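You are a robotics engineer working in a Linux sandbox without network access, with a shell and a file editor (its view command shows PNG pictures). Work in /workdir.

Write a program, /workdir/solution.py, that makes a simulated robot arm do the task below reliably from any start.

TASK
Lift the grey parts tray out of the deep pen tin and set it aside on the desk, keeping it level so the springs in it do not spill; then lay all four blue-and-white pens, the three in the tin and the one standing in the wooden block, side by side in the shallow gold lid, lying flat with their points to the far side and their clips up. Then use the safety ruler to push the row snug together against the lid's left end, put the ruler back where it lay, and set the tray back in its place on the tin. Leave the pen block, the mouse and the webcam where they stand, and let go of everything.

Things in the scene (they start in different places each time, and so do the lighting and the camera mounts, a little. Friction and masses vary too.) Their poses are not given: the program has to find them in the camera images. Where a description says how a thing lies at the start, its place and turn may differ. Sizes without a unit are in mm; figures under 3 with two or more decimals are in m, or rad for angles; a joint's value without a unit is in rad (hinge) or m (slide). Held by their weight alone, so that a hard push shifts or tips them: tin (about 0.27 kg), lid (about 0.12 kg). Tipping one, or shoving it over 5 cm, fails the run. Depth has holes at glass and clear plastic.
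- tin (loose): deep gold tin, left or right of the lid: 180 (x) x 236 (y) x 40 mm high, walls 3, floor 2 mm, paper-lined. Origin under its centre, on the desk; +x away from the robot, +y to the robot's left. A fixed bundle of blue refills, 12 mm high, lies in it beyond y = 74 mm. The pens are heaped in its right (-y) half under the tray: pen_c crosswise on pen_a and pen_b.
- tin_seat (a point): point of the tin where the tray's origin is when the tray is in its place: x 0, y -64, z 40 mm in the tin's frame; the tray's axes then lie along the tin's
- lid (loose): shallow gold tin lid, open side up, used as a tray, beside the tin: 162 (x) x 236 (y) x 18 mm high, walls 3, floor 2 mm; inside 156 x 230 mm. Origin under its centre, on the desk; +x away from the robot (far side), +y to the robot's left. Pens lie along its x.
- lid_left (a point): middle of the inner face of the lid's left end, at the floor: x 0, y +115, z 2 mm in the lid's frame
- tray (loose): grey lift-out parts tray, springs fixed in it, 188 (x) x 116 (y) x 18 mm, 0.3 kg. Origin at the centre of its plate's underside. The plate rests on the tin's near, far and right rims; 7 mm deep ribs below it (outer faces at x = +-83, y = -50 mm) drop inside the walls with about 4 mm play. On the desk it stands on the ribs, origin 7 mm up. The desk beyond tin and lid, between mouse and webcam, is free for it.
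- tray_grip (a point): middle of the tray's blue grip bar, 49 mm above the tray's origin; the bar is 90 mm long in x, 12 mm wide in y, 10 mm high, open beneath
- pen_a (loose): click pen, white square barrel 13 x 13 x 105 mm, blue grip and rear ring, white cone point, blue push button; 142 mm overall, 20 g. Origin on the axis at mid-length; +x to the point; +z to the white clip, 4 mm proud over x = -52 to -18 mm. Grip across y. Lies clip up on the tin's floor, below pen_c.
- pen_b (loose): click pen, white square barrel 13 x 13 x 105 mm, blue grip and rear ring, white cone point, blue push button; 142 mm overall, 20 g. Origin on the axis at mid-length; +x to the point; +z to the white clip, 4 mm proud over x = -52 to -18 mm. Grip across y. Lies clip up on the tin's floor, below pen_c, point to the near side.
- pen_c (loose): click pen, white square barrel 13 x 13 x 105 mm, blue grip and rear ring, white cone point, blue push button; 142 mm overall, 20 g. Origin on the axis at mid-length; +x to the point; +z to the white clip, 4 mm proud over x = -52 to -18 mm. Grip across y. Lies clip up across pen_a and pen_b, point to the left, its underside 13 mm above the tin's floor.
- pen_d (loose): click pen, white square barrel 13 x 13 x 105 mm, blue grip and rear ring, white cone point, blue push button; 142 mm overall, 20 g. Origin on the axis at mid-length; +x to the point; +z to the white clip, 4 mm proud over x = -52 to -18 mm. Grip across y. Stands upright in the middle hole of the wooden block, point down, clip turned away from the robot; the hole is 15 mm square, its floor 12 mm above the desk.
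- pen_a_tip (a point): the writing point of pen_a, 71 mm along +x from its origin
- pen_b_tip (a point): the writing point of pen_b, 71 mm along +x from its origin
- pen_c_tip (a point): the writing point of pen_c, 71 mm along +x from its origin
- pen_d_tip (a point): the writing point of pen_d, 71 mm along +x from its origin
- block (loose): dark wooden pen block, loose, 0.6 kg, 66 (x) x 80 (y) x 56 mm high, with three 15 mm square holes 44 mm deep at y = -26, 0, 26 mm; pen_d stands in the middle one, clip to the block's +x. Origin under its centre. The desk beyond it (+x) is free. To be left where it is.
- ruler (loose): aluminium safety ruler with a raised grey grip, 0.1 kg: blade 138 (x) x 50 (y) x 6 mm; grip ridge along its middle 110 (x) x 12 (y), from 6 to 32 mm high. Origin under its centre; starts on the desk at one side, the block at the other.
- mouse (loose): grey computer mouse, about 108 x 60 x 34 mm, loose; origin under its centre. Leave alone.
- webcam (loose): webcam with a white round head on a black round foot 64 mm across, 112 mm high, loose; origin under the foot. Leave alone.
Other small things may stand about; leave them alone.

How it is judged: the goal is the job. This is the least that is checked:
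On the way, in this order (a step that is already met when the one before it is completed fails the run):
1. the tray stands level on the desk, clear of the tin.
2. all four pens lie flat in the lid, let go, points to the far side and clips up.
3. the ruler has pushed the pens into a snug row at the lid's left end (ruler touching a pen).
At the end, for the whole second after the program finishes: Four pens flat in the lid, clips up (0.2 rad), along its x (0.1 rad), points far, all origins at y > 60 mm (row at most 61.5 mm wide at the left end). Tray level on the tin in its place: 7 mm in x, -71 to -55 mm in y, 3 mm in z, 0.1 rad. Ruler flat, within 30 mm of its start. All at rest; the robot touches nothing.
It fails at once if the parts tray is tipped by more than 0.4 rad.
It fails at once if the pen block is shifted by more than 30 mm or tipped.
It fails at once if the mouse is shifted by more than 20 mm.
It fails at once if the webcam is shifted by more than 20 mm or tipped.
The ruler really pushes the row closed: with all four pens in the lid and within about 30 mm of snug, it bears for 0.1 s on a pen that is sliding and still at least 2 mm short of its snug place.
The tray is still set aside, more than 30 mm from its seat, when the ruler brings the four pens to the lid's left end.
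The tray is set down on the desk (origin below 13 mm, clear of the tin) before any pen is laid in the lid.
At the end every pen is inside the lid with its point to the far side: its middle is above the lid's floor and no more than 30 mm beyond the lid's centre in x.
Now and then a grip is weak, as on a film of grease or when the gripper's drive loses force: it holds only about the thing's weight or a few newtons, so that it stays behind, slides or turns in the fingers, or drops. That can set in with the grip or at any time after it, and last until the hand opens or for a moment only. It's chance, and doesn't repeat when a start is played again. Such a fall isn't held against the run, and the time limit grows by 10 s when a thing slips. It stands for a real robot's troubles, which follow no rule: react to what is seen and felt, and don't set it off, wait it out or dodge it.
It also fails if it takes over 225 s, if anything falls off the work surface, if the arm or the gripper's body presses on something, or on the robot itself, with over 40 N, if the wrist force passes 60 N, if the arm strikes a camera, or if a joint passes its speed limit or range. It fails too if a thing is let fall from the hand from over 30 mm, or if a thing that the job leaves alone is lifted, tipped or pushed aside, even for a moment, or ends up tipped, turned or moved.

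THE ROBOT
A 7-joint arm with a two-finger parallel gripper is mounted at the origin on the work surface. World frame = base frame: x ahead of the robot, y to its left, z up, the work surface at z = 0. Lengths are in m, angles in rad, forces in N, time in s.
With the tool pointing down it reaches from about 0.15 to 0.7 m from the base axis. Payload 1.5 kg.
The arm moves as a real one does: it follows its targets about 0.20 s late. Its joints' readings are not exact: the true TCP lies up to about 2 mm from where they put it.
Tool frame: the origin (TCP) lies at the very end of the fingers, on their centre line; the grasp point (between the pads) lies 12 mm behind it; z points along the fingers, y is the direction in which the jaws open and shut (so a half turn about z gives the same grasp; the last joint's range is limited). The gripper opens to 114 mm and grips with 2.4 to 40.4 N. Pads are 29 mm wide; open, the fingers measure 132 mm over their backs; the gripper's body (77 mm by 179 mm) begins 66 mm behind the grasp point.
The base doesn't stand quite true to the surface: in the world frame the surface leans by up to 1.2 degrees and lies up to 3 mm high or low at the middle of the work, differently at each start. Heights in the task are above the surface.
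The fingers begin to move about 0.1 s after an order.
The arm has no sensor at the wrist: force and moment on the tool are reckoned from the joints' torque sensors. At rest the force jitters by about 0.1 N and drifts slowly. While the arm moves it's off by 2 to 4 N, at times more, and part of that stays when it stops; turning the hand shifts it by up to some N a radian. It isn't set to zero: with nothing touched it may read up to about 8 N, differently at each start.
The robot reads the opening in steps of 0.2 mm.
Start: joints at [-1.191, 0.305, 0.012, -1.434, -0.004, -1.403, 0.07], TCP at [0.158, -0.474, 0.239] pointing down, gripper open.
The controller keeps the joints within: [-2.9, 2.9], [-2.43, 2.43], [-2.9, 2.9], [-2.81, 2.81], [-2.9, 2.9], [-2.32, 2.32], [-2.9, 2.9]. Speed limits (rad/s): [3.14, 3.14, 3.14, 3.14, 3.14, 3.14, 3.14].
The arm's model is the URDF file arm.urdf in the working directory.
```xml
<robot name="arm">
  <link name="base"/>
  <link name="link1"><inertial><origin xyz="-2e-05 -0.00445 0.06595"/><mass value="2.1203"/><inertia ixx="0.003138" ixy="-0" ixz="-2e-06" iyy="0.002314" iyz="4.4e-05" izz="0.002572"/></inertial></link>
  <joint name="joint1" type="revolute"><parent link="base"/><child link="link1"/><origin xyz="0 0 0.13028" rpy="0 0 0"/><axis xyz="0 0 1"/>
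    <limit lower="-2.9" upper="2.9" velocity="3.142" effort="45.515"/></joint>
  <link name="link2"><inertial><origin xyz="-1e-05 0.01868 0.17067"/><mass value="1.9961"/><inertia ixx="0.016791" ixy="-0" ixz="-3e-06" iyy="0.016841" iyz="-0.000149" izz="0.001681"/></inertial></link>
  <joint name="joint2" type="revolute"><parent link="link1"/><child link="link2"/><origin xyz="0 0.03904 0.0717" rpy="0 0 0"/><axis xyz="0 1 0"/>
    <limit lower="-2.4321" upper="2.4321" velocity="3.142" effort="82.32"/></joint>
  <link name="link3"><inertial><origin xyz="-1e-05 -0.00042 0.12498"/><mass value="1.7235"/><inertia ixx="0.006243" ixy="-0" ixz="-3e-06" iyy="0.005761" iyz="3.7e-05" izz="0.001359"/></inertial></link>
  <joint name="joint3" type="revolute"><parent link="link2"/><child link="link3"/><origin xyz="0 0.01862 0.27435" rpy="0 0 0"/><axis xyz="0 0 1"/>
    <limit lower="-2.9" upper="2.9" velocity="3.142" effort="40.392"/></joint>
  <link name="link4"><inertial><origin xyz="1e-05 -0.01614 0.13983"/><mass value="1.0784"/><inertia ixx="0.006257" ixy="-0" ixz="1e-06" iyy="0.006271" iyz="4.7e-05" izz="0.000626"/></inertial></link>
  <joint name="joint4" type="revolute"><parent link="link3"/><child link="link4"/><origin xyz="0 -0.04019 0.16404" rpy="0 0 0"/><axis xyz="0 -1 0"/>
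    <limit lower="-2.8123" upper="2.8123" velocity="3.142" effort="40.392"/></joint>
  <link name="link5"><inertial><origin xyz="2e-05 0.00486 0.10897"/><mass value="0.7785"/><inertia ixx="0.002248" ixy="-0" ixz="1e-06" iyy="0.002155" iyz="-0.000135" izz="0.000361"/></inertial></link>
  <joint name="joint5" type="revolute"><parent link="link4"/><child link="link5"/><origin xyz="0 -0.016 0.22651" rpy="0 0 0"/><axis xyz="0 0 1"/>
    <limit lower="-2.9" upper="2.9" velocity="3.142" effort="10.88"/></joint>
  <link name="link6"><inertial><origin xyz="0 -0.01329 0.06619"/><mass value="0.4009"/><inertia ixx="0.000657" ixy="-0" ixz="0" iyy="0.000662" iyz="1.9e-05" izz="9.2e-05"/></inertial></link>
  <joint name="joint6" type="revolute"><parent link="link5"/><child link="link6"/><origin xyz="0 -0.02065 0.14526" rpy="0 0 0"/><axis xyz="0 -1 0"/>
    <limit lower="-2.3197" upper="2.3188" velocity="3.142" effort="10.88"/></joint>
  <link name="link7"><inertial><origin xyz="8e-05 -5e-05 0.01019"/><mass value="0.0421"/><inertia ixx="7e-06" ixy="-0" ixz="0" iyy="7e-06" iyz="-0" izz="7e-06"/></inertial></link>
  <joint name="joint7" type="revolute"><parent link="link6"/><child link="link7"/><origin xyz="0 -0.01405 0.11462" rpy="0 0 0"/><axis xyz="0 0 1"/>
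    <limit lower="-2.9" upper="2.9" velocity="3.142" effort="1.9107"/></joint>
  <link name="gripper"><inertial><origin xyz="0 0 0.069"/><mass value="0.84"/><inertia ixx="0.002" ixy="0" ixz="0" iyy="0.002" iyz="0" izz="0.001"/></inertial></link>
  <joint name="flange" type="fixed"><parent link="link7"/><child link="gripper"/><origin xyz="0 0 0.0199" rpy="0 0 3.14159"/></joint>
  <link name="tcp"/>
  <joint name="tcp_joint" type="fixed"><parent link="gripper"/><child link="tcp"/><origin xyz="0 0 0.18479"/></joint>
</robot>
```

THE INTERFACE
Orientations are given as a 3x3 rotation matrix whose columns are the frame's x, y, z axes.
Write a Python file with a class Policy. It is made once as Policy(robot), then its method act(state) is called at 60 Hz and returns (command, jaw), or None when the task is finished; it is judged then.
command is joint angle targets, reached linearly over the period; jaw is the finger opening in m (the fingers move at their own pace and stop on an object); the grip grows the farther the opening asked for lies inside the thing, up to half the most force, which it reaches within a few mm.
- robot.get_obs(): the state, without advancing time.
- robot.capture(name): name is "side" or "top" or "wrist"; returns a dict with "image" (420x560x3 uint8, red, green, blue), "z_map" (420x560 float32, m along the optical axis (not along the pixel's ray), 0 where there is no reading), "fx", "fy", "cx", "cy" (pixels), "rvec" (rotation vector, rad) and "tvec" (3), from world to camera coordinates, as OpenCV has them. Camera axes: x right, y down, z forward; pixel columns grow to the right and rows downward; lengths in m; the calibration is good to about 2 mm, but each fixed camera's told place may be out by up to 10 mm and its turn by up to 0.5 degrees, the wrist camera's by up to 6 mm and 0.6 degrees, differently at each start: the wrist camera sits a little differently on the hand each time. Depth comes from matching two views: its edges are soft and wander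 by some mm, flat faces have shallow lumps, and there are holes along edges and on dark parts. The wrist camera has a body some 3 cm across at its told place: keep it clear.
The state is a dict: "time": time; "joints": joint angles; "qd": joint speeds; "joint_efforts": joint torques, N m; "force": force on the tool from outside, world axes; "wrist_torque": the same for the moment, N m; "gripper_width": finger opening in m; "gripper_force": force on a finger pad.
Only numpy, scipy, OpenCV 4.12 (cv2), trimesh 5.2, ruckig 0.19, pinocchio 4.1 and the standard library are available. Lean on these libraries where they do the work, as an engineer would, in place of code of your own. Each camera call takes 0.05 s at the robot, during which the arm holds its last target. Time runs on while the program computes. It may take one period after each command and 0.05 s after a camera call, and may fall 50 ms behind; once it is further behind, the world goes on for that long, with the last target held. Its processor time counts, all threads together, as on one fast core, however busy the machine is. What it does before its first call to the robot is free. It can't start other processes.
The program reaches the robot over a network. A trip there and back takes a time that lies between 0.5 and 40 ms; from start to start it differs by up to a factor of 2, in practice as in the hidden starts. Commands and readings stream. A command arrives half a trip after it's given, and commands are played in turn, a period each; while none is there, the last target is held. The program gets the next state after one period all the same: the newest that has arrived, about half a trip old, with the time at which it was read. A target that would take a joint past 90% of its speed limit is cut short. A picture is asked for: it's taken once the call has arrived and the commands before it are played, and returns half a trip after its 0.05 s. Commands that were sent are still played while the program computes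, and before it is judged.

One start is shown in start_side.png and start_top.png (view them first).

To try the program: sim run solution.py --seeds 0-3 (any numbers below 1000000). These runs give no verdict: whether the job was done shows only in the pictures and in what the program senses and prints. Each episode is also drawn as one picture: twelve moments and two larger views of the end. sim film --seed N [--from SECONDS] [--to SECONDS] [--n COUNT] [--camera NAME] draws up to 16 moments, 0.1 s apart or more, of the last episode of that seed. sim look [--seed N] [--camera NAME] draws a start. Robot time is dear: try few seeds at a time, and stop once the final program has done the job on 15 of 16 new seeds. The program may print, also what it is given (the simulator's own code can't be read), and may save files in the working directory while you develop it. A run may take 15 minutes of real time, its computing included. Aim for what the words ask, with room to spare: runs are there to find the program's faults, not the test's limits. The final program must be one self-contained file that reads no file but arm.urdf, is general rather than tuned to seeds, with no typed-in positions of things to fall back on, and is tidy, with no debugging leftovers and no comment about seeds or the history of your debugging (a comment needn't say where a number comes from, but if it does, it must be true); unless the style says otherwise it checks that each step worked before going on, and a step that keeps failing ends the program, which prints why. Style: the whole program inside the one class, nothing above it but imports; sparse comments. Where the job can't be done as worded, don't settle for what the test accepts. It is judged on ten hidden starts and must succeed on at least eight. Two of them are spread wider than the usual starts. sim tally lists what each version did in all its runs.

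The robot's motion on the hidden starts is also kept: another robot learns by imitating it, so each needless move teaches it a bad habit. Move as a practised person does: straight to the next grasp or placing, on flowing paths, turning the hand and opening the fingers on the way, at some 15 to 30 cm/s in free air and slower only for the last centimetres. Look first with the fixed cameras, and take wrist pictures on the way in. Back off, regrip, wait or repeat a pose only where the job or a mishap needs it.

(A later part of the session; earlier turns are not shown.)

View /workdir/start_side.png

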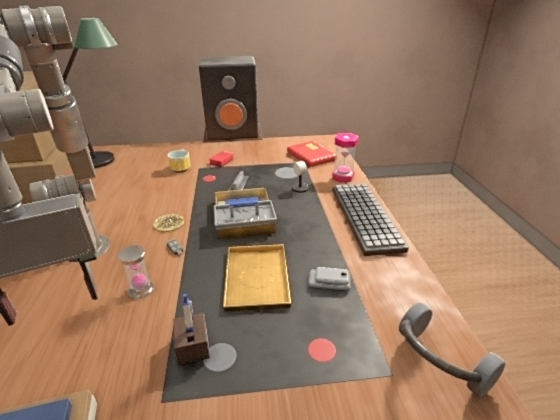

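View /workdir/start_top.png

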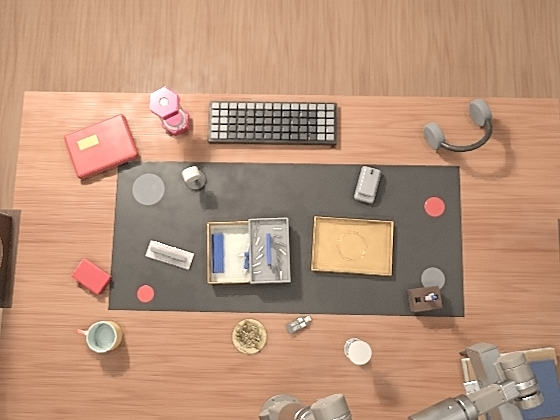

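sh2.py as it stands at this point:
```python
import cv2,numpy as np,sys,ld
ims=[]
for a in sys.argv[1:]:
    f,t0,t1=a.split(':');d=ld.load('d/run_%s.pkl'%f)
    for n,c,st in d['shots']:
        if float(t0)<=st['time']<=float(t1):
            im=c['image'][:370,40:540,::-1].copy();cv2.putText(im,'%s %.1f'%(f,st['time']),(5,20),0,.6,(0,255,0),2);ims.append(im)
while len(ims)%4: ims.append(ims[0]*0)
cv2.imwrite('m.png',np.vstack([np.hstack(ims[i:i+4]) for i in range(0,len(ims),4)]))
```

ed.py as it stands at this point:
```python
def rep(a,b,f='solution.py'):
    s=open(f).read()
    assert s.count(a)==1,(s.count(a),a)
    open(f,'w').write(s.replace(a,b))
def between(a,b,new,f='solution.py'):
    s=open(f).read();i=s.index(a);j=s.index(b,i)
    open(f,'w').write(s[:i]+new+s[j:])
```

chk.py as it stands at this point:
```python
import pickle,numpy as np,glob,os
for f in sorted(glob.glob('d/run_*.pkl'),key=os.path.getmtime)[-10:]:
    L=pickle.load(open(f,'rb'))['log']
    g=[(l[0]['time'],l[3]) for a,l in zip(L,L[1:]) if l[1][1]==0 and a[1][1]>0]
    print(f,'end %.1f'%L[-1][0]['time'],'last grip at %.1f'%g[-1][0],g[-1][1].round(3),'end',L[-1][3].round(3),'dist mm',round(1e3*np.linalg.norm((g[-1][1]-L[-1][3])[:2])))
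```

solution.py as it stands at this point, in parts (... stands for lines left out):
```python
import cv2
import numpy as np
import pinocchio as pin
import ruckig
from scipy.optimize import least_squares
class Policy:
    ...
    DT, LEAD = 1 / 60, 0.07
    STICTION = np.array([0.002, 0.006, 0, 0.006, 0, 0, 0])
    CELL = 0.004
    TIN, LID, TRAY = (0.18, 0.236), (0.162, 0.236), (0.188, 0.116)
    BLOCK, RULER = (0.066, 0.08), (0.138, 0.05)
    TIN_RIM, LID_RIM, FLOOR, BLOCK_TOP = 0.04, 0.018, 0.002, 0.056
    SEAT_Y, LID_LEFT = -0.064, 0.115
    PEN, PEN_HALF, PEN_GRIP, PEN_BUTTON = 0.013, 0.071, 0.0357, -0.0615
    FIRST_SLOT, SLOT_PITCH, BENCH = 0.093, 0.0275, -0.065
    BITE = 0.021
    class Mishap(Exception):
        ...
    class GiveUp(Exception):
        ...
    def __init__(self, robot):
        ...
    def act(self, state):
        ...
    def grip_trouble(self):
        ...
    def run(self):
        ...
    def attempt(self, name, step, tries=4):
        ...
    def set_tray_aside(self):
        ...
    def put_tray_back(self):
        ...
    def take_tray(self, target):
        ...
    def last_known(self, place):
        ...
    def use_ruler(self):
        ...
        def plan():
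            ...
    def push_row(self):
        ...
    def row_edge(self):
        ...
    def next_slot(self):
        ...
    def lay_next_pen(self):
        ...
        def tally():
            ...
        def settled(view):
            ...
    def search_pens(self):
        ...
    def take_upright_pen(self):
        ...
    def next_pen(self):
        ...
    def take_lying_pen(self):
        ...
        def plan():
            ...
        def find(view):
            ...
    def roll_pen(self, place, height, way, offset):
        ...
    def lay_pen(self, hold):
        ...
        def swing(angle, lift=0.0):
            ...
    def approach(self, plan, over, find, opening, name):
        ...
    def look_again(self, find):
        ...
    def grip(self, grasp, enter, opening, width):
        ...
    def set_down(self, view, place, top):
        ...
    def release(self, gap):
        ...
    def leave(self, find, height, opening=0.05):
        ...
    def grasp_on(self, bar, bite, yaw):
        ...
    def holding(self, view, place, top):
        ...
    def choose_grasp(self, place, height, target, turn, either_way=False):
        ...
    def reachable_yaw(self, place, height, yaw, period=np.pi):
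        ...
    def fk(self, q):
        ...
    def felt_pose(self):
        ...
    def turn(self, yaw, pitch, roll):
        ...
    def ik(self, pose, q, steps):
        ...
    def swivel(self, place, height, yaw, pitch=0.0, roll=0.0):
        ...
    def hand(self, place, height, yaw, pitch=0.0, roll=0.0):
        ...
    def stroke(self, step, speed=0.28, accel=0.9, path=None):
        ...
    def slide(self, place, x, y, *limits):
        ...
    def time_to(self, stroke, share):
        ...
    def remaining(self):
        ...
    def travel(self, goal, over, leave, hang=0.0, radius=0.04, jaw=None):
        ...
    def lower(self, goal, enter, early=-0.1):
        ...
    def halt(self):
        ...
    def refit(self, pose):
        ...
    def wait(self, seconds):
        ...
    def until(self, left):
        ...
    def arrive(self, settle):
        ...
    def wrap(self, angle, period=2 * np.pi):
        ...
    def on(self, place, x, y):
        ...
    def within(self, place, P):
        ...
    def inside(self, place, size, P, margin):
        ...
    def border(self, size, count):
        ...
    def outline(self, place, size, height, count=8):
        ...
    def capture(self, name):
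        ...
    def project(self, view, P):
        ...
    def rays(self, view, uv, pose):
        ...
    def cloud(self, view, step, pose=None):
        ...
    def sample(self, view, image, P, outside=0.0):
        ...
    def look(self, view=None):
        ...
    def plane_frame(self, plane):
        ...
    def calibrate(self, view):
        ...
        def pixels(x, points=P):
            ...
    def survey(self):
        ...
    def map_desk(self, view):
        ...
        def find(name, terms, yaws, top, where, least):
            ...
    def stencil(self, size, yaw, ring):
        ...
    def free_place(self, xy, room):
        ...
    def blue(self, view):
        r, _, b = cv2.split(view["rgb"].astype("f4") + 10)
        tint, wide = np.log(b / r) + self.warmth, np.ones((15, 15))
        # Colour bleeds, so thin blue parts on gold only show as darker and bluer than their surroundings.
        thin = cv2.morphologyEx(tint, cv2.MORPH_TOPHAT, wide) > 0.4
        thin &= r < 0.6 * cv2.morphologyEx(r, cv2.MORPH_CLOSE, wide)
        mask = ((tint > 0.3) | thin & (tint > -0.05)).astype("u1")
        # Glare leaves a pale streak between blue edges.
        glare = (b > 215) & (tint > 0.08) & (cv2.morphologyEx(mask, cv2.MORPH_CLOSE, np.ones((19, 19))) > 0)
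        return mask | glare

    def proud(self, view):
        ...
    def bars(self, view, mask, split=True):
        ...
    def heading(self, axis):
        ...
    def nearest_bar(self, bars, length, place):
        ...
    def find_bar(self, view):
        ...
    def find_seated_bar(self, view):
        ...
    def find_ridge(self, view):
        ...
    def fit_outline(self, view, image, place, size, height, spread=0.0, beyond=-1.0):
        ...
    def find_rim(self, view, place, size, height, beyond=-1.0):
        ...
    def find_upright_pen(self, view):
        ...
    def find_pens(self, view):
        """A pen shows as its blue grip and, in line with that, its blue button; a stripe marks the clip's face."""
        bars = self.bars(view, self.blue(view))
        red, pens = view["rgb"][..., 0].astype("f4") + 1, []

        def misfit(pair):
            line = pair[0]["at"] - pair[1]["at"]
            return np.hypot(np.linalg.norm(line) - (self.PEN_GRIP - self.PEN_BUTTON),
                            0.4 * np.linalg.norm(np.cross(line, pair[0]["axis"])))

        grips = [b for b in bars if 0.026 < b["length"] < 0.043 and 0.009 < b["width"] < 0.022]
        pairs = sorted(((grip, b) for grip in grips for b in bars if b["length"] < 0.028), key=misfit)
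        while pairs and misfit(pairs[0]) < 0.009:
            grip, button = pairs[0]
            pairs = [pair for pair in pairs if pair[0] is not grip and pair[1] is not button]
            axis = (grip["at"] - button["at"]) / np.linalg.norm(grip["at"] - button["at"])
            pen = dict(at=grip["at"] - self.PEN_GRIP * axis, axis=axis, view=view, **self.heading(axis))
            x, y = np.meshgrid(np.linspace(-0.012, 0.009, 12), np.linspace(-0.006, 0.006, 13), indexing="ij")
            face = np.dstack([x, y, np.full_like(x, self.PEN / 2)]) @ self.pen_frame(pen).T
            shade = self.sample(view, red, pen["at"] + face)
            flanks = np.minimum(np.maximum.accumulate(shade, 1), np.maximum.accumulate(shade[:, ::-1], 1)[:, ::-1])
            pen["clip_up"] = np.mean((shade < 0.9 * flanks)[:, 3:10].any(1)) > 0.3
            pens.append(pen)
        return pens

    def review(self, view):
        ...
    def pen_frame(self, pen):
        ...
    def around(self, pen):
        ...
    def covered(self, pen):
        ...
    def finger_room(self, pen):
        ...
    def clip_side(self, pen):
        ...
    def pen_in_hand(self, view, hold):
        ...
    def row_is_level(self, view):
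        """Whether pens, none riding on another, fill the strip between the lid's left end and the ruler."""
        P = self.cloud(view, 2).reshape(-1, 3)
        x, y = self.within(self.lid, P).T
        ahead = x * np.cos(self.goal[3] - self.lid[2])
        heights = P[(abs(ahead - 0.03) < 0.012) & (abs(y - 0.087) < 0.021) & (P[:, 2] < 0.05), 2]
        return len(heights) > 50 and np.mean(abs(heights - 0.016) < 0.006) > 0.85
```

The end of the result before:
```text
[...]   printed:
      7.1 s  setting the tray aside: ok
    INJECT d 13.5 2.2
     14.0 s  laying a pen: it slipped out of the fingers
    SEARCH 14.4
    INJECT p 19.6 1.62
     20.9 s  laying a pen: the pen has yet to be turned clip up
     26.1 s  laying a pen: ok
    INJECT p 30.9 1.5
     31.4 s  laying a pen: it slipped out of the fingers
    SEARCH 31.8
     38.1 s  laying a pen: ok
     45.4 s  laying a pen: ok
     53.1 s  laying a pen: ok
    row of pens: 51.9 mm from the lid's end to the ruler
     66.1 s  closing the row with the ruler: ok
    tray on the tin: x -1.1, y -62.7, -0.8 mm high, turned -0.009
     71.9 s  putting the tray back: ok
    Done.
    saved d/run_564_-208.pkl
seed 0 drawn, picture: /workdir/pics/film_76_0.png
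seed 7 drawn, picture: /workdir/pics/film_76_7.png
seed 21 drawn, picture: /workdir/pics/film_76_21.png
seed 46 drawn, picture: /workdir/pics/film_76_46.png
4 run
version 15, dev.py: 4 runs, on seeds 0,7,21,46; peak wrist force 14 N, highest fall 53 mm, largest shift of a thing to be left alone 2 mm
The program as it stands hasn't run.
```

```bash
cd /workdir && cat > ends.py <<'E'
import cv2,numpy as np,sys
ims=[]
for f in sys.argv[1:]:
    im=cv2.imread(f);a=im[675:];top=cv2.resize(a[130:350,690:1110],None,fx=2.045,fy=2.045,interpolation=cv2.INTER_CUBIC)
    o=np.hstack([a[:450,:600],cv2.resize(top,(860,450))]);cv2.putText(o,f[5:],(5,40),0,.8,(0,255,0),2);ims.append(cv2.resize(o,None,fx=.68,fy=.68,interpolation=cv2.INTER_AREA))
if len(ims)%2:ims.append(ims[0]*0)
cv2.imwrite('m.png',np.vstack([np.hstack(ims[i:i+2]) for i in range(0,len(ims),2)]))
E
python3 ends.py pics/film_76_*.png; awk '/^seed 21: ran/,/^seed 46: ran/' out.txt | cut -c1-230
```

View /workdir/m.png

```text
seed 21: ran (93.42 s, 0.57 s of it while the program computed)
  peaks (forces smoothed over 0.04 s; joint_speed as a share of its limit): {'wrist_N': 12.19, 'joint_speed': 0.6}
  printed:
    DBG 0.0 travel [ 0.603 -0.192  0.115  0.     0.     0.     0.   ]
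    DBG 4.1 travel [ 0.405 -0.2    0.07   1.571  0.     0.     0.   ]
      7.3 s  setting the tray aside: ok
    DBG 7.3 travel [ 0.376 -0.421  0.172 -0.24   0.     0.     0.   ]
    DBG 10.2 travel [ 0.6    0.276  0.125  0.    -0.621  0.    -0.   ]
    INJECT d 11.8 1.62
     10.4 s  laying a pen: the grip went weak
    DBG 11.2 travel [ 0.375 -0.431  0.172 -0.205  0.     0.     0.   ]
    DBG 13.1 travel [ 0.6    0.276  0.125  0.    -0.621  0.    -0.   ]
    DBG inhand -0.0487 0.31
    DBG 21.2 pens [((-2, 94, 9), 0.01, 1, '')]
     21.2 s  laying a pen: ok
    DBG 21.2 travel [ 0.593 -0.186  0.06   1.494  0.     0.     0.   ]
    DBG 23.4 pens [((27, -314, 9), -0.15, 1, 'COV'), ((33, -355, 22), 1.47, 1, '')]
    DBG 24.7 travel [ 0.594  0.248  0.04  -0.072 -0.     0.    -0.   ]
    INJECT p 25.5 0.89
     26.0 s  laying a pen: it slipped out of the fingers
    SEARCH 26.4
    DBG 26.4 travel [0.545 0.018 0.13  0.2   0.    0.    0.   ]
    DBG 27.9 pens [((28, -314, 9), -0.14, 1, '')]
    DBG 27.9 travel [ 0.536  0.17   0.13   0.2    0.     0.    -0.   ]
    DBG 29.2 pens [((-2, 94, 9), 0.02, 1, '')]
    DBG 29.2 travel [ 0.544 -0.146  0.13   0.2    0.     0.     0.   ]
    DBG 31.2 pens [((27, -314, 9), -0.14, 1, ''), ((28, -385, 9), 3.12, 1, '')]
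    DBG 31.2 travel [0.675 0.018 0.13  0.2   0.    0.    0.   ]
    DBG 32.7 pens []
    DBG 32.7 travel [0.415 0.018 0.13  0.2   0.    0.    0.   ]
    DBG 34.4 pens []
    DBG 34.4 travel [ 0.593 -0.134  0.06  -0.208  0.     0.     0.   ]
    DBG 35.7 pens [((28, -385, 9), 3.12, 1, ''), ((27, -312, 7), -0.19, 1, '')]
    DBG 37.1 travel [ 0.593  0.248  0.04  -0.072 -0.     0.    -0.   ]
    DBG inhand -0.0000 -0.03
    DBG 39.1 pens [((-3, 94, 9), 0.02, 1, '')]
    DBG 40.9 pens [((0, 66, 9), 0.0, 1, '')]
     40.9 s  laying a pen: ok
    DBG 40.9 travel [ 0.589 -0.205  0.06  -0.096  0.     0.     0.   ]
    DBG 42.9 pens [((28, -385, 8), 3.12, 1, '')]
    DBG 44.2 travel [0.592 0.219 0.04  3.066 0.    0.    0.   ]
    INJECT p 45.1 0.91
     45.6 s  laying a pen: it slipped out of the fingers
    SEARCH 46.0
    DBG 46.0 travel [ 0.537 -0.066  0.13   0.2    0.     0.     0.   ]
    DBG 47.8 pens [((24, -297, 8), -2.89, 1, ''), ((22, -267, 8), 0.25, 0, '')]
    DBG 47.8 travel [ 0.591 -0.087  0.06   0.171  0.     0.     0.   ]
    DBG 48.5 pens [((22, -267, 8), 0.25, 0, ''), ((24, -297, 8), -2.89, 1, '')]
    DBG 49.8 travel [ 0.584  0.116  0.04  -0.075 -0.     0.    -0.   ]
    DBG inhand 0.0003 -0.01
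    DBG 51.2 pens [((0, 67, 8), 0.01, 1, ''), ((-2, 96, 8), 0.02, 1, '')]
    DBG 53.0 pens [((0, 67, 8), 0.01, 1, ''), ((0, -68, 9), -0.01, 0, ''), ((-2, 96, 8), 0.02, 1, '')]
     53.0 s  laying a pen: the pen has yet to be turned clip up
    DBG 53.5 travel [ 0.584  0.113  0.06  -0.081  0.     0.    -0.   ]
    DBG 53.9 pens [((0, -67, 9), -0.01, 0, ''), ((-2, 96, 8), 0.02, 1, ''), ((0, 67, 8), 0.01, 1, '')]
     53.9 s  rolling a pen over
    DBG 55.6 travel [ 0.584  0.113  0.06  -0.081  0.     0.    -0.   ]
    DBG 56.3 pens [((-2, 96, 8), 0.02, 1, ''), ((0, 67, 8), 0.01, 1, ''), ((2, -61, 9), -0.02, 0, '')]
     56.3 s  rolling a pen over
    DBG 58.1 travel [ 0.586  0.12   0.06  -0.088  0.     0.    -0.   ]
    DBG 58.9 pens [((5, -54, 9), -0.03, 0, ''), ((0, 67, 8), 0.01, 1, ''), ((-2, 96, 8), 0.02, 1, '')]
     58.9 s  rolling a pen over
    DBG 60.6 travel [ 0.589  0.127  0.06  -0.101  0.     0.    -0.   ]
    DBG 61.3 pens [((-3, 95, 8), 0.02, 1, ''), ((5, -48, 9), -0.04, 1, ''), ((0, 66, 8), 0.01, 1, '')]
    DBG 62.6 travel [ 0.593  0.222  0.04  -0.061 -0.     0.    -0.   ]
    DBG inhand 0.0001 0.08
    DBG 63.7 pens [((0, 66, 9), 0.01, 1, ''), ((-2, 94, 8), 0.02, 1, '')]
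    DBG 65.5 pens [((0, 38, 9), -0.01, 1, '')]
     65.5 s  laying a pen: ok
    DBG 65.5 travel [ 0.591 -0.117  0.06   0.178  0.     0.     0.   ]
    DBG 67.1 pens [((18, -301, 8), -2.9, 1, '')]
    DBG 68.4 travel [0.592 0.194 0.04  3.081 0.    0.    0.   ]
    DBG inhand -0.0011 -0.02
    DBG 70.7 pens [((1, 66, 8), 0.01, 1, ''), ((-1, 95, 9), 0.02, 1, '')]
    DBG 72.5 pens [((-1, 95, 9), 0.02, 1, '')]
    LOOK AGAIN 72.5
    DBG 73.5 pens [((0, 37, 8), -0.01, 1, ''), ((-3, 94, 9), 0.02, 1, ''), ((-3, 10, 9), -0.0, 1, '')]
     73.5 s  laying a pen: ok
    DBG 73.5 travel [0.389 0.438 0.06  2.742 0.    0.    0.   ]
    DBG 76.4 travel [0.591 0.152 0.042 3.081 0.    0.    0.   ]
    row of pens: 52.7 mm from the lid's end to the ruler
    DBG 80.7 travel [0.387 0.437 0.04  2.718 0.    0.    0.   ]
     84.1 s  closing the row with the ruler: ok
    DBG 84.1 travel [ 0.406 -0.2    0.08   1.57   0.     0.     0.   ]
    DBG 88.1 travel [ 0.593 -0.198  0.094 -0.076  0.     0.     0.   ]
    tray on the tin: x -1.3, y -63.2, -0.5 mm high, turned 0.001
     91.5 s  putting the tray back: ok
    Done.
    saved d/run_603_-192.pkl
seed 46: ran (73.73 s, 0.46 s of it while the program computed)
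```

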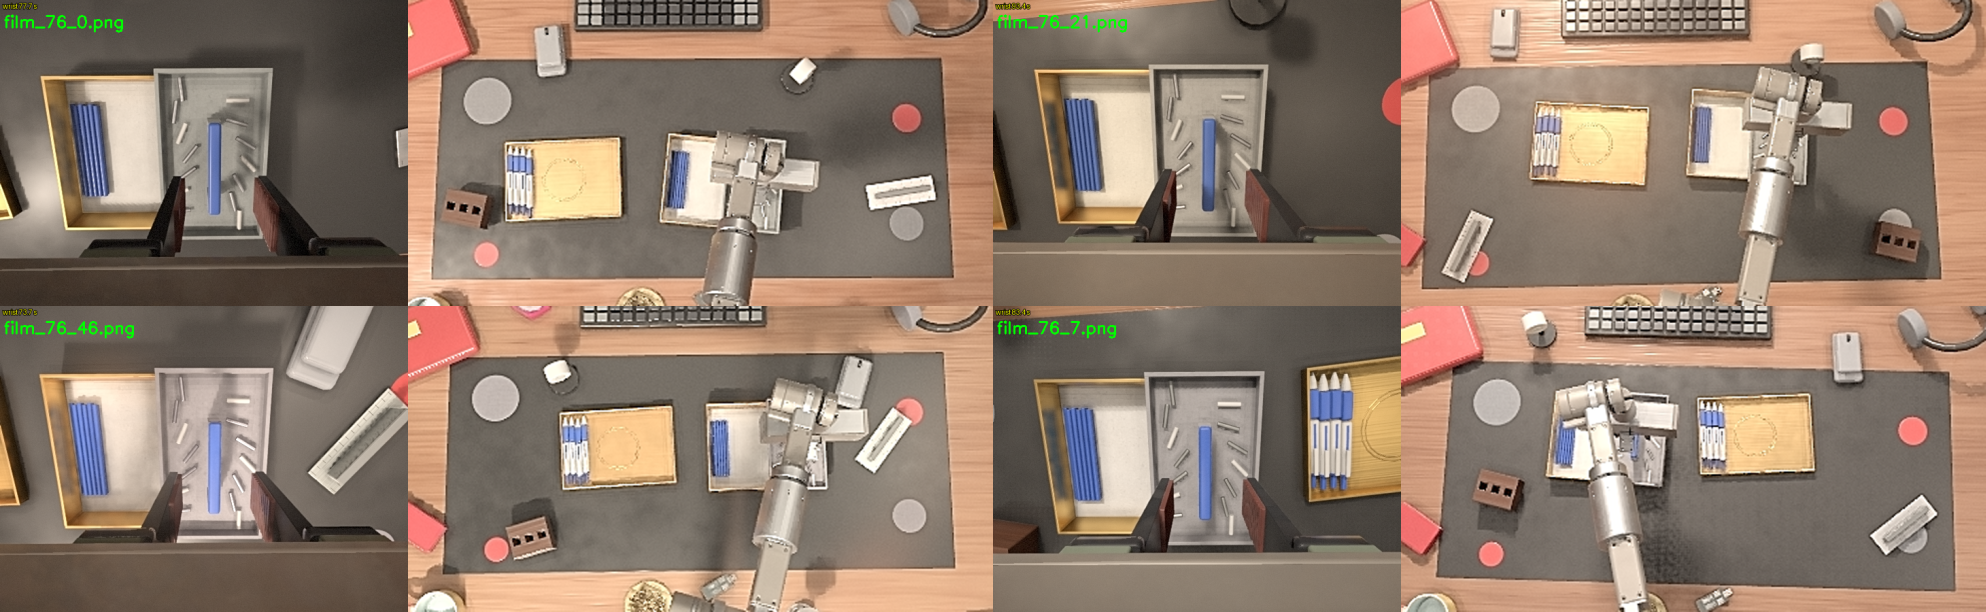

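```bash
cd /workdir && python3 sh2.py 603_-192:27:36 603_-192:47:48 603_-192:70:74
```

View /workdir/m.png

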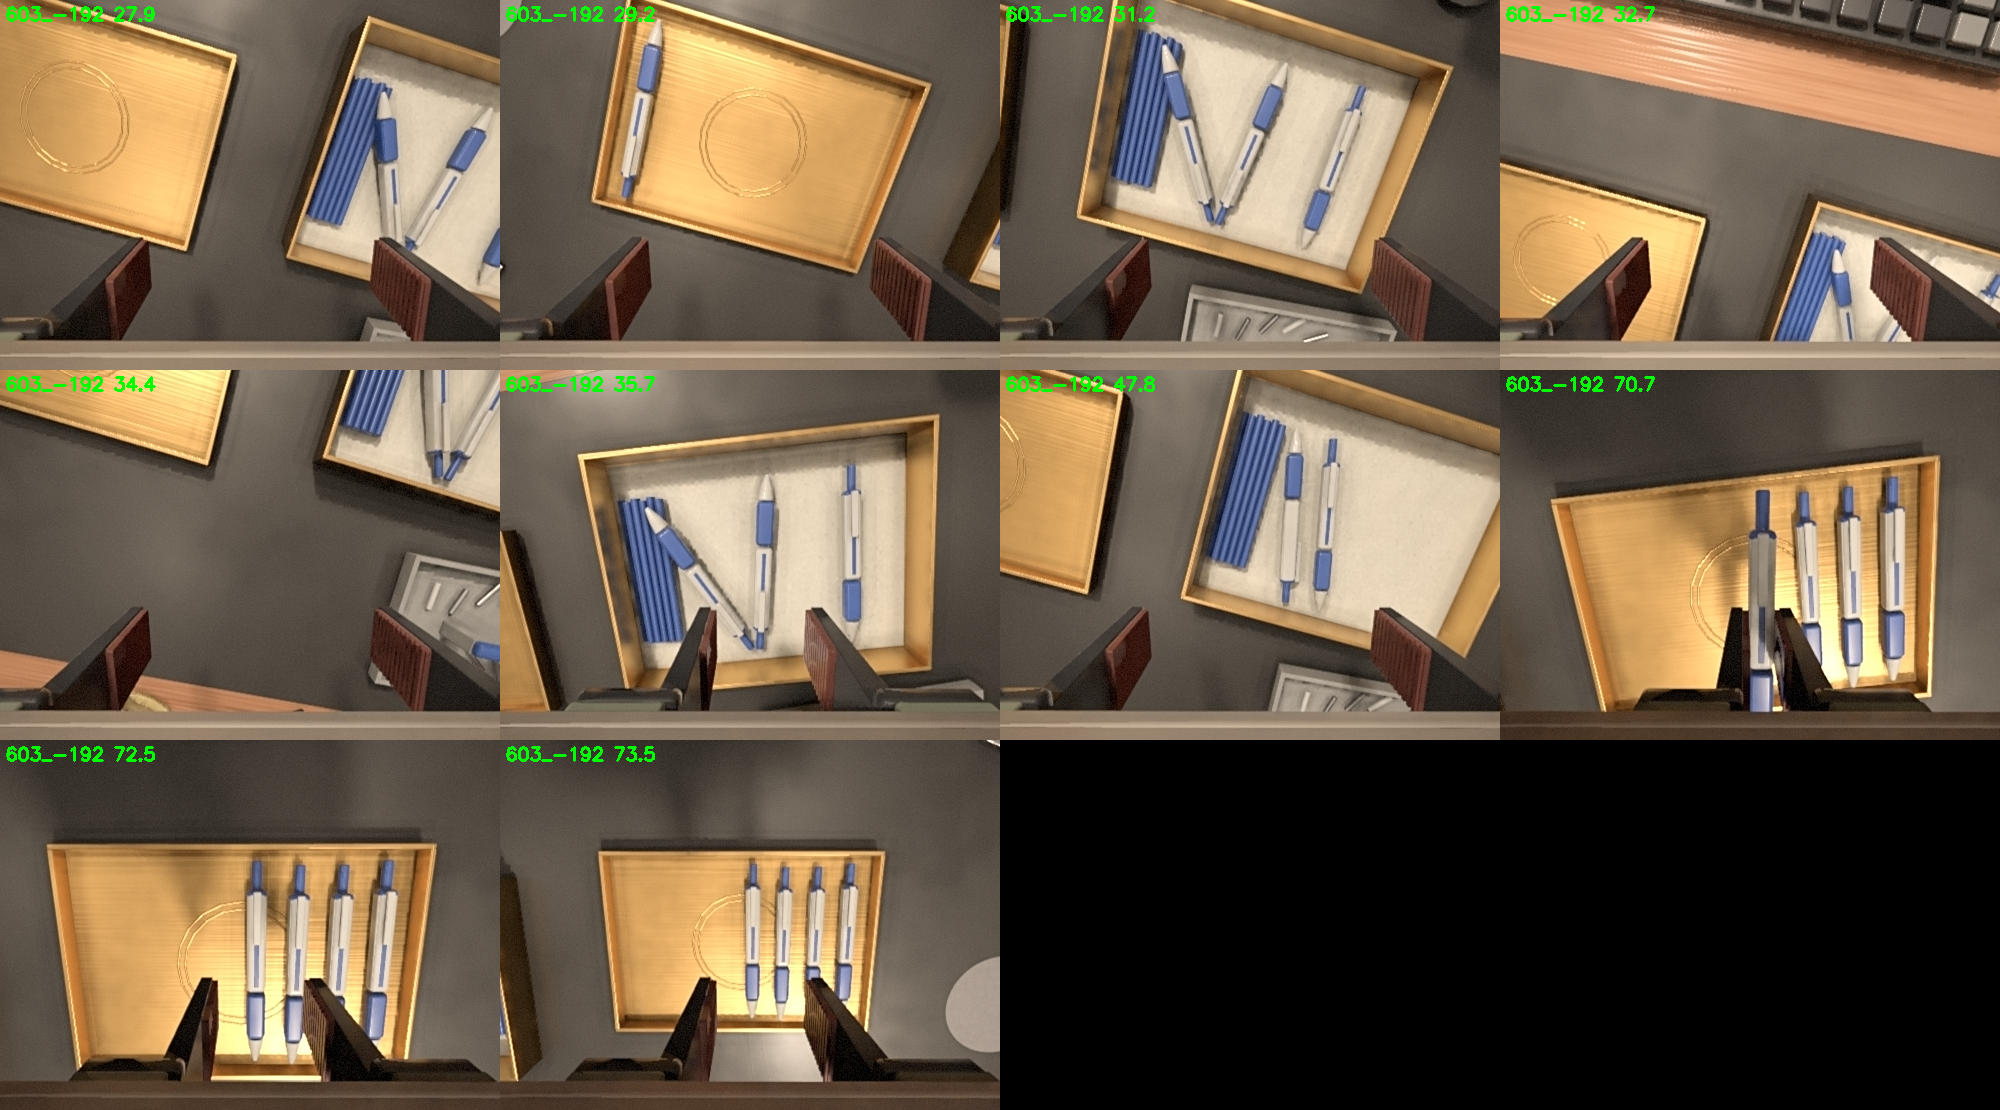

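```bash
cd /workdir && cat > e4.py <<'E'
from ed import *
rep('''        bars = self.bars(view, self.blue(view))
        red,''','''        P = self.cloud(view, 2)
        refills = self.inside(self.on(self.tin, 0, 0.094), (self.TIN[0], 0.042), P, 0) & (P[..., 2] < 0.018)
        bars = self.bars(view, self.blue(view) & cv2.resize(1 - refills.astype("u1"), view["z"].shape[::-1]))
        red,''')
E
python3 e4.py; cat > b1.py <<'E'
exec(open('off.py').read())
import sys
d=__import__('ld').load(sys.argv[1]);r=R();p=Policy(r);S=d['shots'];ims=[]
r.d=dict(top=S[0][1],wrist=S[1][1]);p.state=S[1][2];p.survey()
for k,(n,c,st) in enumerate(S[2:]):
    r.d['wrist']=c;v=p.look()
    if k==0:p.find_bar(v)
    if any(abs(st['time']-float(t))<.1 for t in sys.argv[2:]):
        print('%.1f'%st['time'],p.warmth,[(q['at'].round(3),round(q['yaw'],2),q['clip_up']) for q in p.find_pens(v)])
        m=p.blue(v)
        for b in p.bars(v,m): print('    ',b['at'],'%.1f %.1f'%(b['length']*1e3,b['width']*1e3))
        im=v['rgb'][...,::-1].copy();i2=im.copy();i2[m>0]=(0,0,255);ims.append(np.vstack([im,i2]))
cv2.imwrite('m.png',np.hstack(ims))
E
python3 b1.py d/run_603_-192.pkl 27.9 31.2 35.7 72.5
```

View /workdir/m.png

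```text
27.9 0.18703389966482484 [(array([ 0.594, -0.134,  0.009]), np.float64(-0.21), np.True_)]
     [ 0.605 -0.051  0.007] 117.4 44.2
     [ 0.629 -0.141  0.009] 33.7 16.7
     [ 0.555 -0.202  0.009] 33.6 19.4
     [ 0.541 -0.122  0.009] 8.6 6.2
31.2 0.1911200797657866 [(array([ 0.593, -0.134,  0.009]), np.float64(-0.21), np.True_), (array([ 0.589, -0.085,  0.014]), np.float64(0.42), np.True_), (array([ 0.589, -0.205,  0.009]), np.float64(3.04), np.True_)]
     [ 0.604 -0.046  0.007] 117.8 41.7
     [ 0.628 -0.141  0.009] 33.8 12.9
     [ 0.649 -0.211  0.008] 17.4 5.8
     [ 0.554 -0.201  0.009] 33.7 13.7
     [ 0.533 -0.11   0.007] 14.1 6.0
     [ 0.532 -0.121  0.008] 15.1 6.0
35.7 0.1909498470943936 [(array([ 0.589, -0.205,  0.009]), np.float64(3.05), np.True_), (array([ 0.593, -0.132,  0.007]), np.float64(-0.26), np.True_)]
     [ 0.649 -0.21   0.008] 18.9 5.9
     [ 0.604 -0.047  0.007] 118.4 41.8
     [ 0.627 -0.141  0.009] 33.6 12.7
     [ 0.553 -0.201  0.009] 34.2 13.7
     [ 0.53  -0.115  0.005] 18.8 13.0
72.5 0.1922935165292316 [(array([0.598, 0.28 , 0.009]), np.float64(-0.04), np.True_)]
     [0.538 0.283 0.008] 19.9 6.2
     [0.532 0.199 0.008] 17.3 5.3
     [0.536 0.227 0.008] 18.5 6.1
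     [0.538 0.254 0.007] 20.0 6.2
     [0.628 0.191 0.009] 34.5 7.7
     [0.634 0.278 0.009] 34.3 11.6
     [0.622 0.218 0.011] 17.4 7.4
     [0.594 0.221 0.12 ] 8.8 4.2
     [0.575 0.155 0.152] 2.7 1.2
     [0.581 0.223 0.153] 5.3 2.7
     [0.577 0.169 0.155] 2.1 1.3
     [0.587 0.222 0.145] 1.6 1.3
```

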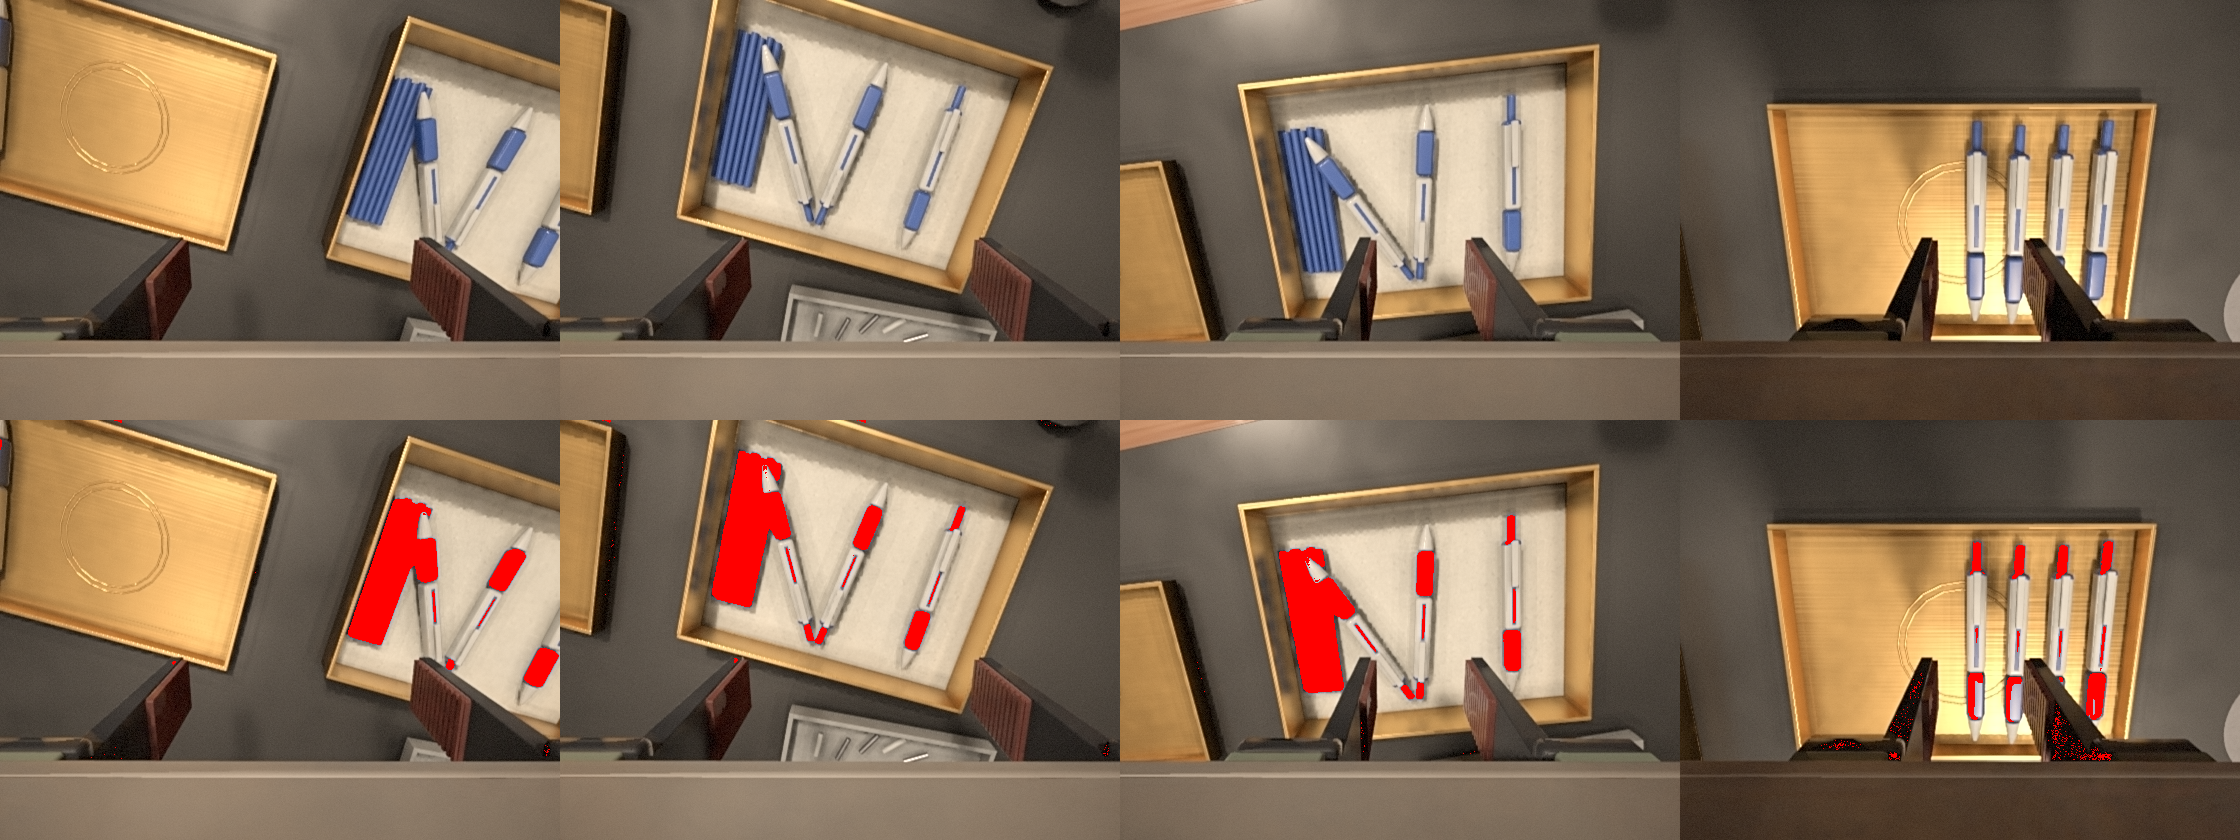

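```bash
cd /workdir && cat >> b1.py <<'E'
r.d['wrist']=[c for n,c,st in S if abs(st['time']-72.5)<.1][0];v=p.look();R_,_,B=cv2.split(v['rgb'].astype('f4')+10);t=np.log(B/R_)+p.warmth
np.set_printoptions(precision=2,linewidth=250)
for row in (215,265,280,305):print(row,t[row,284:308],B[row,284:308].astype(int))
E
python3 b1.py d/run_603_-192.pkl 72.5 | tail -4
cat > b2.py <<'E'
exec(open('off.py').read())
import sys,os
class Q(Policy):
    def blue(self, view):
        r, _, b = cv2.split(view["rgb"].astype("f4") + 10)
        tint, wide = np.log(b / r) + self.warmth, np.ones((15, 15))
        thin = cv2.morphologyEx(tint, cv2.MORPH_TOPHAT, wide) > 0.4
        thin &= r < 0.6 * cv2.morphologyEx(r, cv2.MORPH_CLOSE, wide)
        mask = ((tint > 0.3) | thin & (tint > -0.05)).astype("u1")
        glare = (b > 215) & (tint > 0.08) & (cv2.morphologyEx(mask, cv2.MORPH_CLOSE, np.ones((19, 19))) > 0)
        glare |= (b > 170) & (tint > float(sys.argv[1])) & (cv2.dilate(mask, wide) > 0)
        return mask | glare
tot=np.zeros(2);dd=[]
for f in sorted(glob.glob('d/run_*.pkl'),key=os.path.getmtime)[-15:]:
    d=__import__('ld').load(f);r=R();p=Policy(r);S=d['shots']
    r.d=dict(top=S[0][1],wrist=S[1][1]);p.state=S[1][2];p.survey();q=Q(r)
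    for k,(n,c,st) in enumerate(S[2:]):
        r.d['wrist']=c;v=p.look()
        if k==0:p.find_bar(v)
        q.__dict__.update(p.__dict__);a,b=p.find_pens(v),q.find_pens(v);tot+=len(a),len(b)
        if len(a)!=len(b):print(f,'%.1f'%st['time'],len(a),len(b))
        for x in a:
            if b:dd.append(min(np.linalg.norm(x['at']-y['at']) for y in b))
print(tot,np.percentile(dd,[50,90,98])*1e3)
E
python3 b2.py 0.18
```

```text
215 [-0.42 -0.61 -0.42 -0.16 -0.07 -0.01  0.02  0.05  0.08  0.14  0.2   0.29  0.33  0.32  0.25  0.17  0.11  0.06  0.03 -0.01 -0.09 -0.19 -0.22 -0.26] [126  73  87 144 166 190 203 212 220 227 180 168 174 171 157 231 229 220 212 200 169 153 174 168]
265 [-0.28 -0.18 -0.08  0.17  0.43  0.49  0.45  0.39  0.36  0.33  0.3   0.28  0.26  0.24  0.23  0.24  0.25  0.26  0.28  0.23  0.07  0.02 -0.   -0.08] [153 156 118 105 119 150 188 203 203 203 207 209 212 215 220 226 233 236 170 114 125 214 218 201]
280 [-0.28 -0.19 -0.12  0.1   0.36  0.46  0.44  0.42  0.38  0.35  0.32  0.29  0.26  0.24  0.23  0.23  0.23  0.25  0.26  0.18  0.05  0.05 -0.02 -0.08] [161 162 120 102 122 150 185 195 199 199 204 204 209 215 225 231 240 234 163 103 142 230 215 202]
305 [-0.18 -0.18 -0.17 -0.13 -0.16 -0.2  -0.12 -0.04 -0.    0.02  0.03  0.03  0.03  0.02  0.   -0.02 -0.08 -0.09 -0.06 -0.09 -0.1  -0.1  -0.08 -0.07] [183 182 185 192 180 139 150 175 186 194 202 208 206 206 197 191 173 184 206 200 197 198 201 204]
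d/run_515_27.pkl 37.4 2 1
d/run_502_-166.pkl 31.2 3 2
d/run_443_-313.pkl 33.0 1 0
d/run_545_197.pkl 67.3 2 3
d/run_548_62.pkl 38.5 3 1
d/run_548_62.pkl 45.5 3 2
d/run_622_-216.pkl 23.4 1 0
d/run_557_8.pkl 13.2 1 0
d/run_557_8.pkl 44.7 3 2
d/run_564_-208.pkl 36.3 0 1
d/run_598_123.pkl 51.1 2 1
d/run_603_-192.pkl 31.2 3 2
d/run_603_-192.pkl 72.5 1 3
[512. 505.] [0.06  0.4   1.683]
```

```bash
cd /workdir && python3 - <<'E'
s=open('b2.py').read()
s=s.replace('glare |= (b > 170) & (tint > float(sys.argv[1])) & (cv2.dilate(mask, wide) > 0)','glare |= (b > 170) & (cv2.morphologyEx((tint > float(sys.argv[1])).astype("u1"), cv2.MORPH_OPEN, cv2.getStructuringElement(cv2.MORPH_ELLIPSE, (11, 11))) > 0) & (cv2.dilate(mask, wide) > 0)')
open('b2.py','w').write(s)
E
python3 b2.py 0.18; python3 b2.py 0.21
```

```text
d/run_545_197.pkl 67.3 2 3
d/run_548_62.pkl 38.5 3 2
d/run_603_-192.pkl 72.5 1 2
[512. 513.] [0.016 0.257 0.738]
d/run_545_197.pkl 67.3 2 3
d/run_603_-192.pkl 72.5 1 2
[512. 514.] [0.006 0.178 0.424]
```

```bash
cd /workdir && cat > e5.py <<'E'
from ed import *
rep('''        # Glare leaves a pale streak between blue edges.
        glare = (b > 215) & (tint > 0.08) & (cv2.morphologyEx(mask, cv2.MORPH_CLOSE, np.ones((19, 19))) > 0)
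        return mask | glare
''','''        # Glare leaves a pale streak between blue edges, or a pale face beside one.
        streak = (b > 215) & (tint > 0.08) & cv2.morphologyEx(mask, cv2.MORPH_CLOSE, np.ones((19, 19)))
        disc = cv2.getStructuringElement(cv2.MORPH_ELLIPSE, (11, 11))
        face = (b > 170) & cv2.morphologyEx((tint > 0.2).astype("u1"), cv2.MORPH_OPEN, disc) & cv2.dilate(mask, wide)
        return mask | streak | face
''')
E
python3 e5.py; python3 b2.py 0.2; grep -n -i -E "dbg|seed|debug" solution.py; awk 'length>120' solution.py; python3 -c "import ast;ast.parse(open('solution.py').read())"; sim run solution.py --seeds 1000-1007 > f1.txt; cut -c1-150 f1.txt; sim tally | tail -2
```

```text
[513. 513.] [0. 0. 0.]
seed 1000: ran (55.41 s, 0.32 s of it while the program computed)
  peaks (forces smoothed over 0.04 s; joint_speed as a share of its limit): {'wrist_N': 12.92, 'joint_speed': 0.68}
  printed:
      7.8 s  setting the tray aside: ok
     18.2 s  laying a pen: ok
     23.9 s  laying a pen: ok
     29.9 s  laying a pen: ok
     36.6 s  laying a pen: ok
    row of pens: 51.2 mm from the lid's end to the ruler
     47.0 s  closing the row with the ruler: ok
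    tray on the tin: x 0.1, y -64.0, -0.9 mm high, turned 0.000
     53.6 s  putting the tray back: ok
    Done.
seed 1001: ran (64.31 s, 0.28 s of it while the program computed)
  peaks (forces smoothed over 0.04 s; joint_speed as a share of its limit): {'wrist_N': 4.66, 'joint_speed': 0.58}
  printed:
      7.1 s  setting the tray aside: ok
     17.0 s  laying a pen: ok
     24.3 s  laying a pen: ok
     31.1 s  laying a pen: ok
     38.6 s  laying a pen: ok
    row of pens: 52.3 mm from the lid's end to the ruler
     52.5 s  closing the row with the ruler: ok
     56.7 s  putting the tray back: it slipped out of the fingers
    tray on the tin: x 0.2, y -62.5, -0.0 mm high, turned 0.002
     62.5 s  putting the tray back: ok
    Done.
seed 1002: ran (57.08 s, 0.56 s of it while the program computed)
  peaks (forces smoothed over 0.04 s; joint_speed as a share of its limit): {'wrist_N': 4.67, 'joint_speed': 0.48}
  printed:
      7.9 s  setting the tray aside: ok
     19.4 s  laying a pen: ok
     25.4 s  laying a pen: ok
     31.4 s  laying a pen: ok
     38.1 s  laying a pen: ok
    row of pens: 52.6 mm from the lid's end to the ruler
     48.5 s  closing the row with the ruler: ok
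    tray on the tin: x -0.0, y -61.5, -0.2 mm high, turned -0.001
     55.3 s  putting the tray back: ok
    Done.
seed 1003: ran (62.94 s, 0.23 s of it while the program computed)
  peaks (forces smoothed over 0.04 s; joint_speed as a share of its limit): {'wrist_N': 14.79, 'joint_speed': 0.5}
  printed:
      6.7 s  setting the tray aside: ok
     11.7 s  laying a pen: the grip went weak
     20.9 s  laying a pen: ok
     28.2 s  laying a pen: ok
     35.3 s  laying a pen: ok
     42.8 s  laying a pen: ok
    row of pens: 51.3 mm from the lid's end to the ruler
     55.5 s  closing the row with the ruler: ok
    tray on the tin: x -1.5, y -62.0, -0.6 mm high, turned -0.006
     61.2 s  putting the tray back: ok
    Done.
seed 1004: ran (61.82 s, 0.27 s of it while the program computed)
  peaks (forces smoothed over 0.04 s; joint_speed as a share of its limit): {'wrist_N': 4.64, 'joint_speed': 0.55}
  printed:
      6.9 s  setting the tray aside: ok
     17.3 s  laying a pen: ok
     24.8 s  laying a pen: ok
     31.7 s  laying a pen: ok
     39.3 s  laying a pen: ok
    row of pens: 52.1 mm from the lid's end to the ruler
     53.5 s  closing the row with the ruler: ok
    tray on the tin: x -1.6, y -61.7, -0.4 mm high, turned -0.002
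     60.0 s  putting the tray back: ok
    Done.
seed 1005: ran (67.01 s, 0.46 s of it while the program computed)
  peaks (forces smoothed over 0.04 s; joint_speed as a share of its limit): {'wrist_N': 20.14, 'joint_speed': 0.54}
  printed:
      6.6 s  setting the tray aside: ok
     18.8 s  laying a pen: the pen does not lie as it should
     25.0 s  laying a pen: ok
     32.3 s  laying a pen: ok
     39.1 s  laying a pen: ok
     46.7 s  laying a pen: ok
    row of pens: 51.4 mm from the lid's end to the ruler
     59.4 s  closing the row with the ruler: ok
    tray on the tin: x -1.4, y -63.0, -0.8 mm high, turned -0.003
     65.2 s  putting the tray back: ok
    Done.
seed 1006: ran (59.13 s, 0.35 s of it while the program computed)
  peaks (forces smoothed over 0.04 s; joint_speed as a share of its limit): {'wrist_N': 4.73, 'joint_speed': 0.48}
  printed:
      8.0 s  setting the tray aside: ok
     19.4 s  laying a pen: ok
     25.2 s  laying a pen: ok
     31.2 s  laying a pen: ok
     38.1 s  laying a pen: ok
    row of pens: 51.5 mm from the lid's end to the ruler
     51.6 s  closing the row with the ruler: ok
    tray on the tin: x -1.2, y -61.1, -0.5 mm high, turned -0.003
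     57.4 s  putting the tray back: ok
    Done.
seed 1007: ran (54.48 s, 0.28 s of it while the program computed)
  peaks (forces smoothed over 0.04 s; joint_speed as a share of its limit): {'wrist_N': 4.51, 'joint_speed': 0.66}
  printed:
      7.5 s  setting the tray aside: ok
     17.7 s  laying a pen: ok
     23.7 s  laying a pen: ok
     29.2 s  laying a pen: ok
     36.1 s  laying a pen: ok
    row of pens: 52.0 mm from the lid's end to the ruler
     46.0 s  closing the row with the ruler: ok
    tray on the tin: x -0.6, y -62.3, -0.9 mm high, turned -0.002
     52.7 s  putting the tray back: ok
    Done.
seed 1000 drawn, picture: /workdir/pics/film_84_1000.png
seed 1001 drawn, picture: /workdir/pics/film_84_1001.png
seed 1002 drawn, picture: /workdir/pics/film_84_1002.png
seed 1003 drawn, picture: /workdir/pics/film_84_1003.png
seed 1004 drawn, picture: /workdir/pics/film_84_1004.png
seed 1005 drawn, picture: /workdir/pics/film_84_1005.png
seed 1006 drawn, picture: /workdir/pics/film_84_1006.png
seed 1007 drawn, picture: /workdir/pics/film_84_1007.png
8 run
version 15, dev.py: 4 runs, on seeds 0,7,21,46; peak wrist force 14 N, highest fall 53 mm, largest shift of a thing to be left alone 2 mm
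version 16, solution.py as it stands: 8 runs, on seeds 1000-1007; peak wrist force 20 N, highest fall 15 mm, largest shift of a thing to be left alone 1 mm
```

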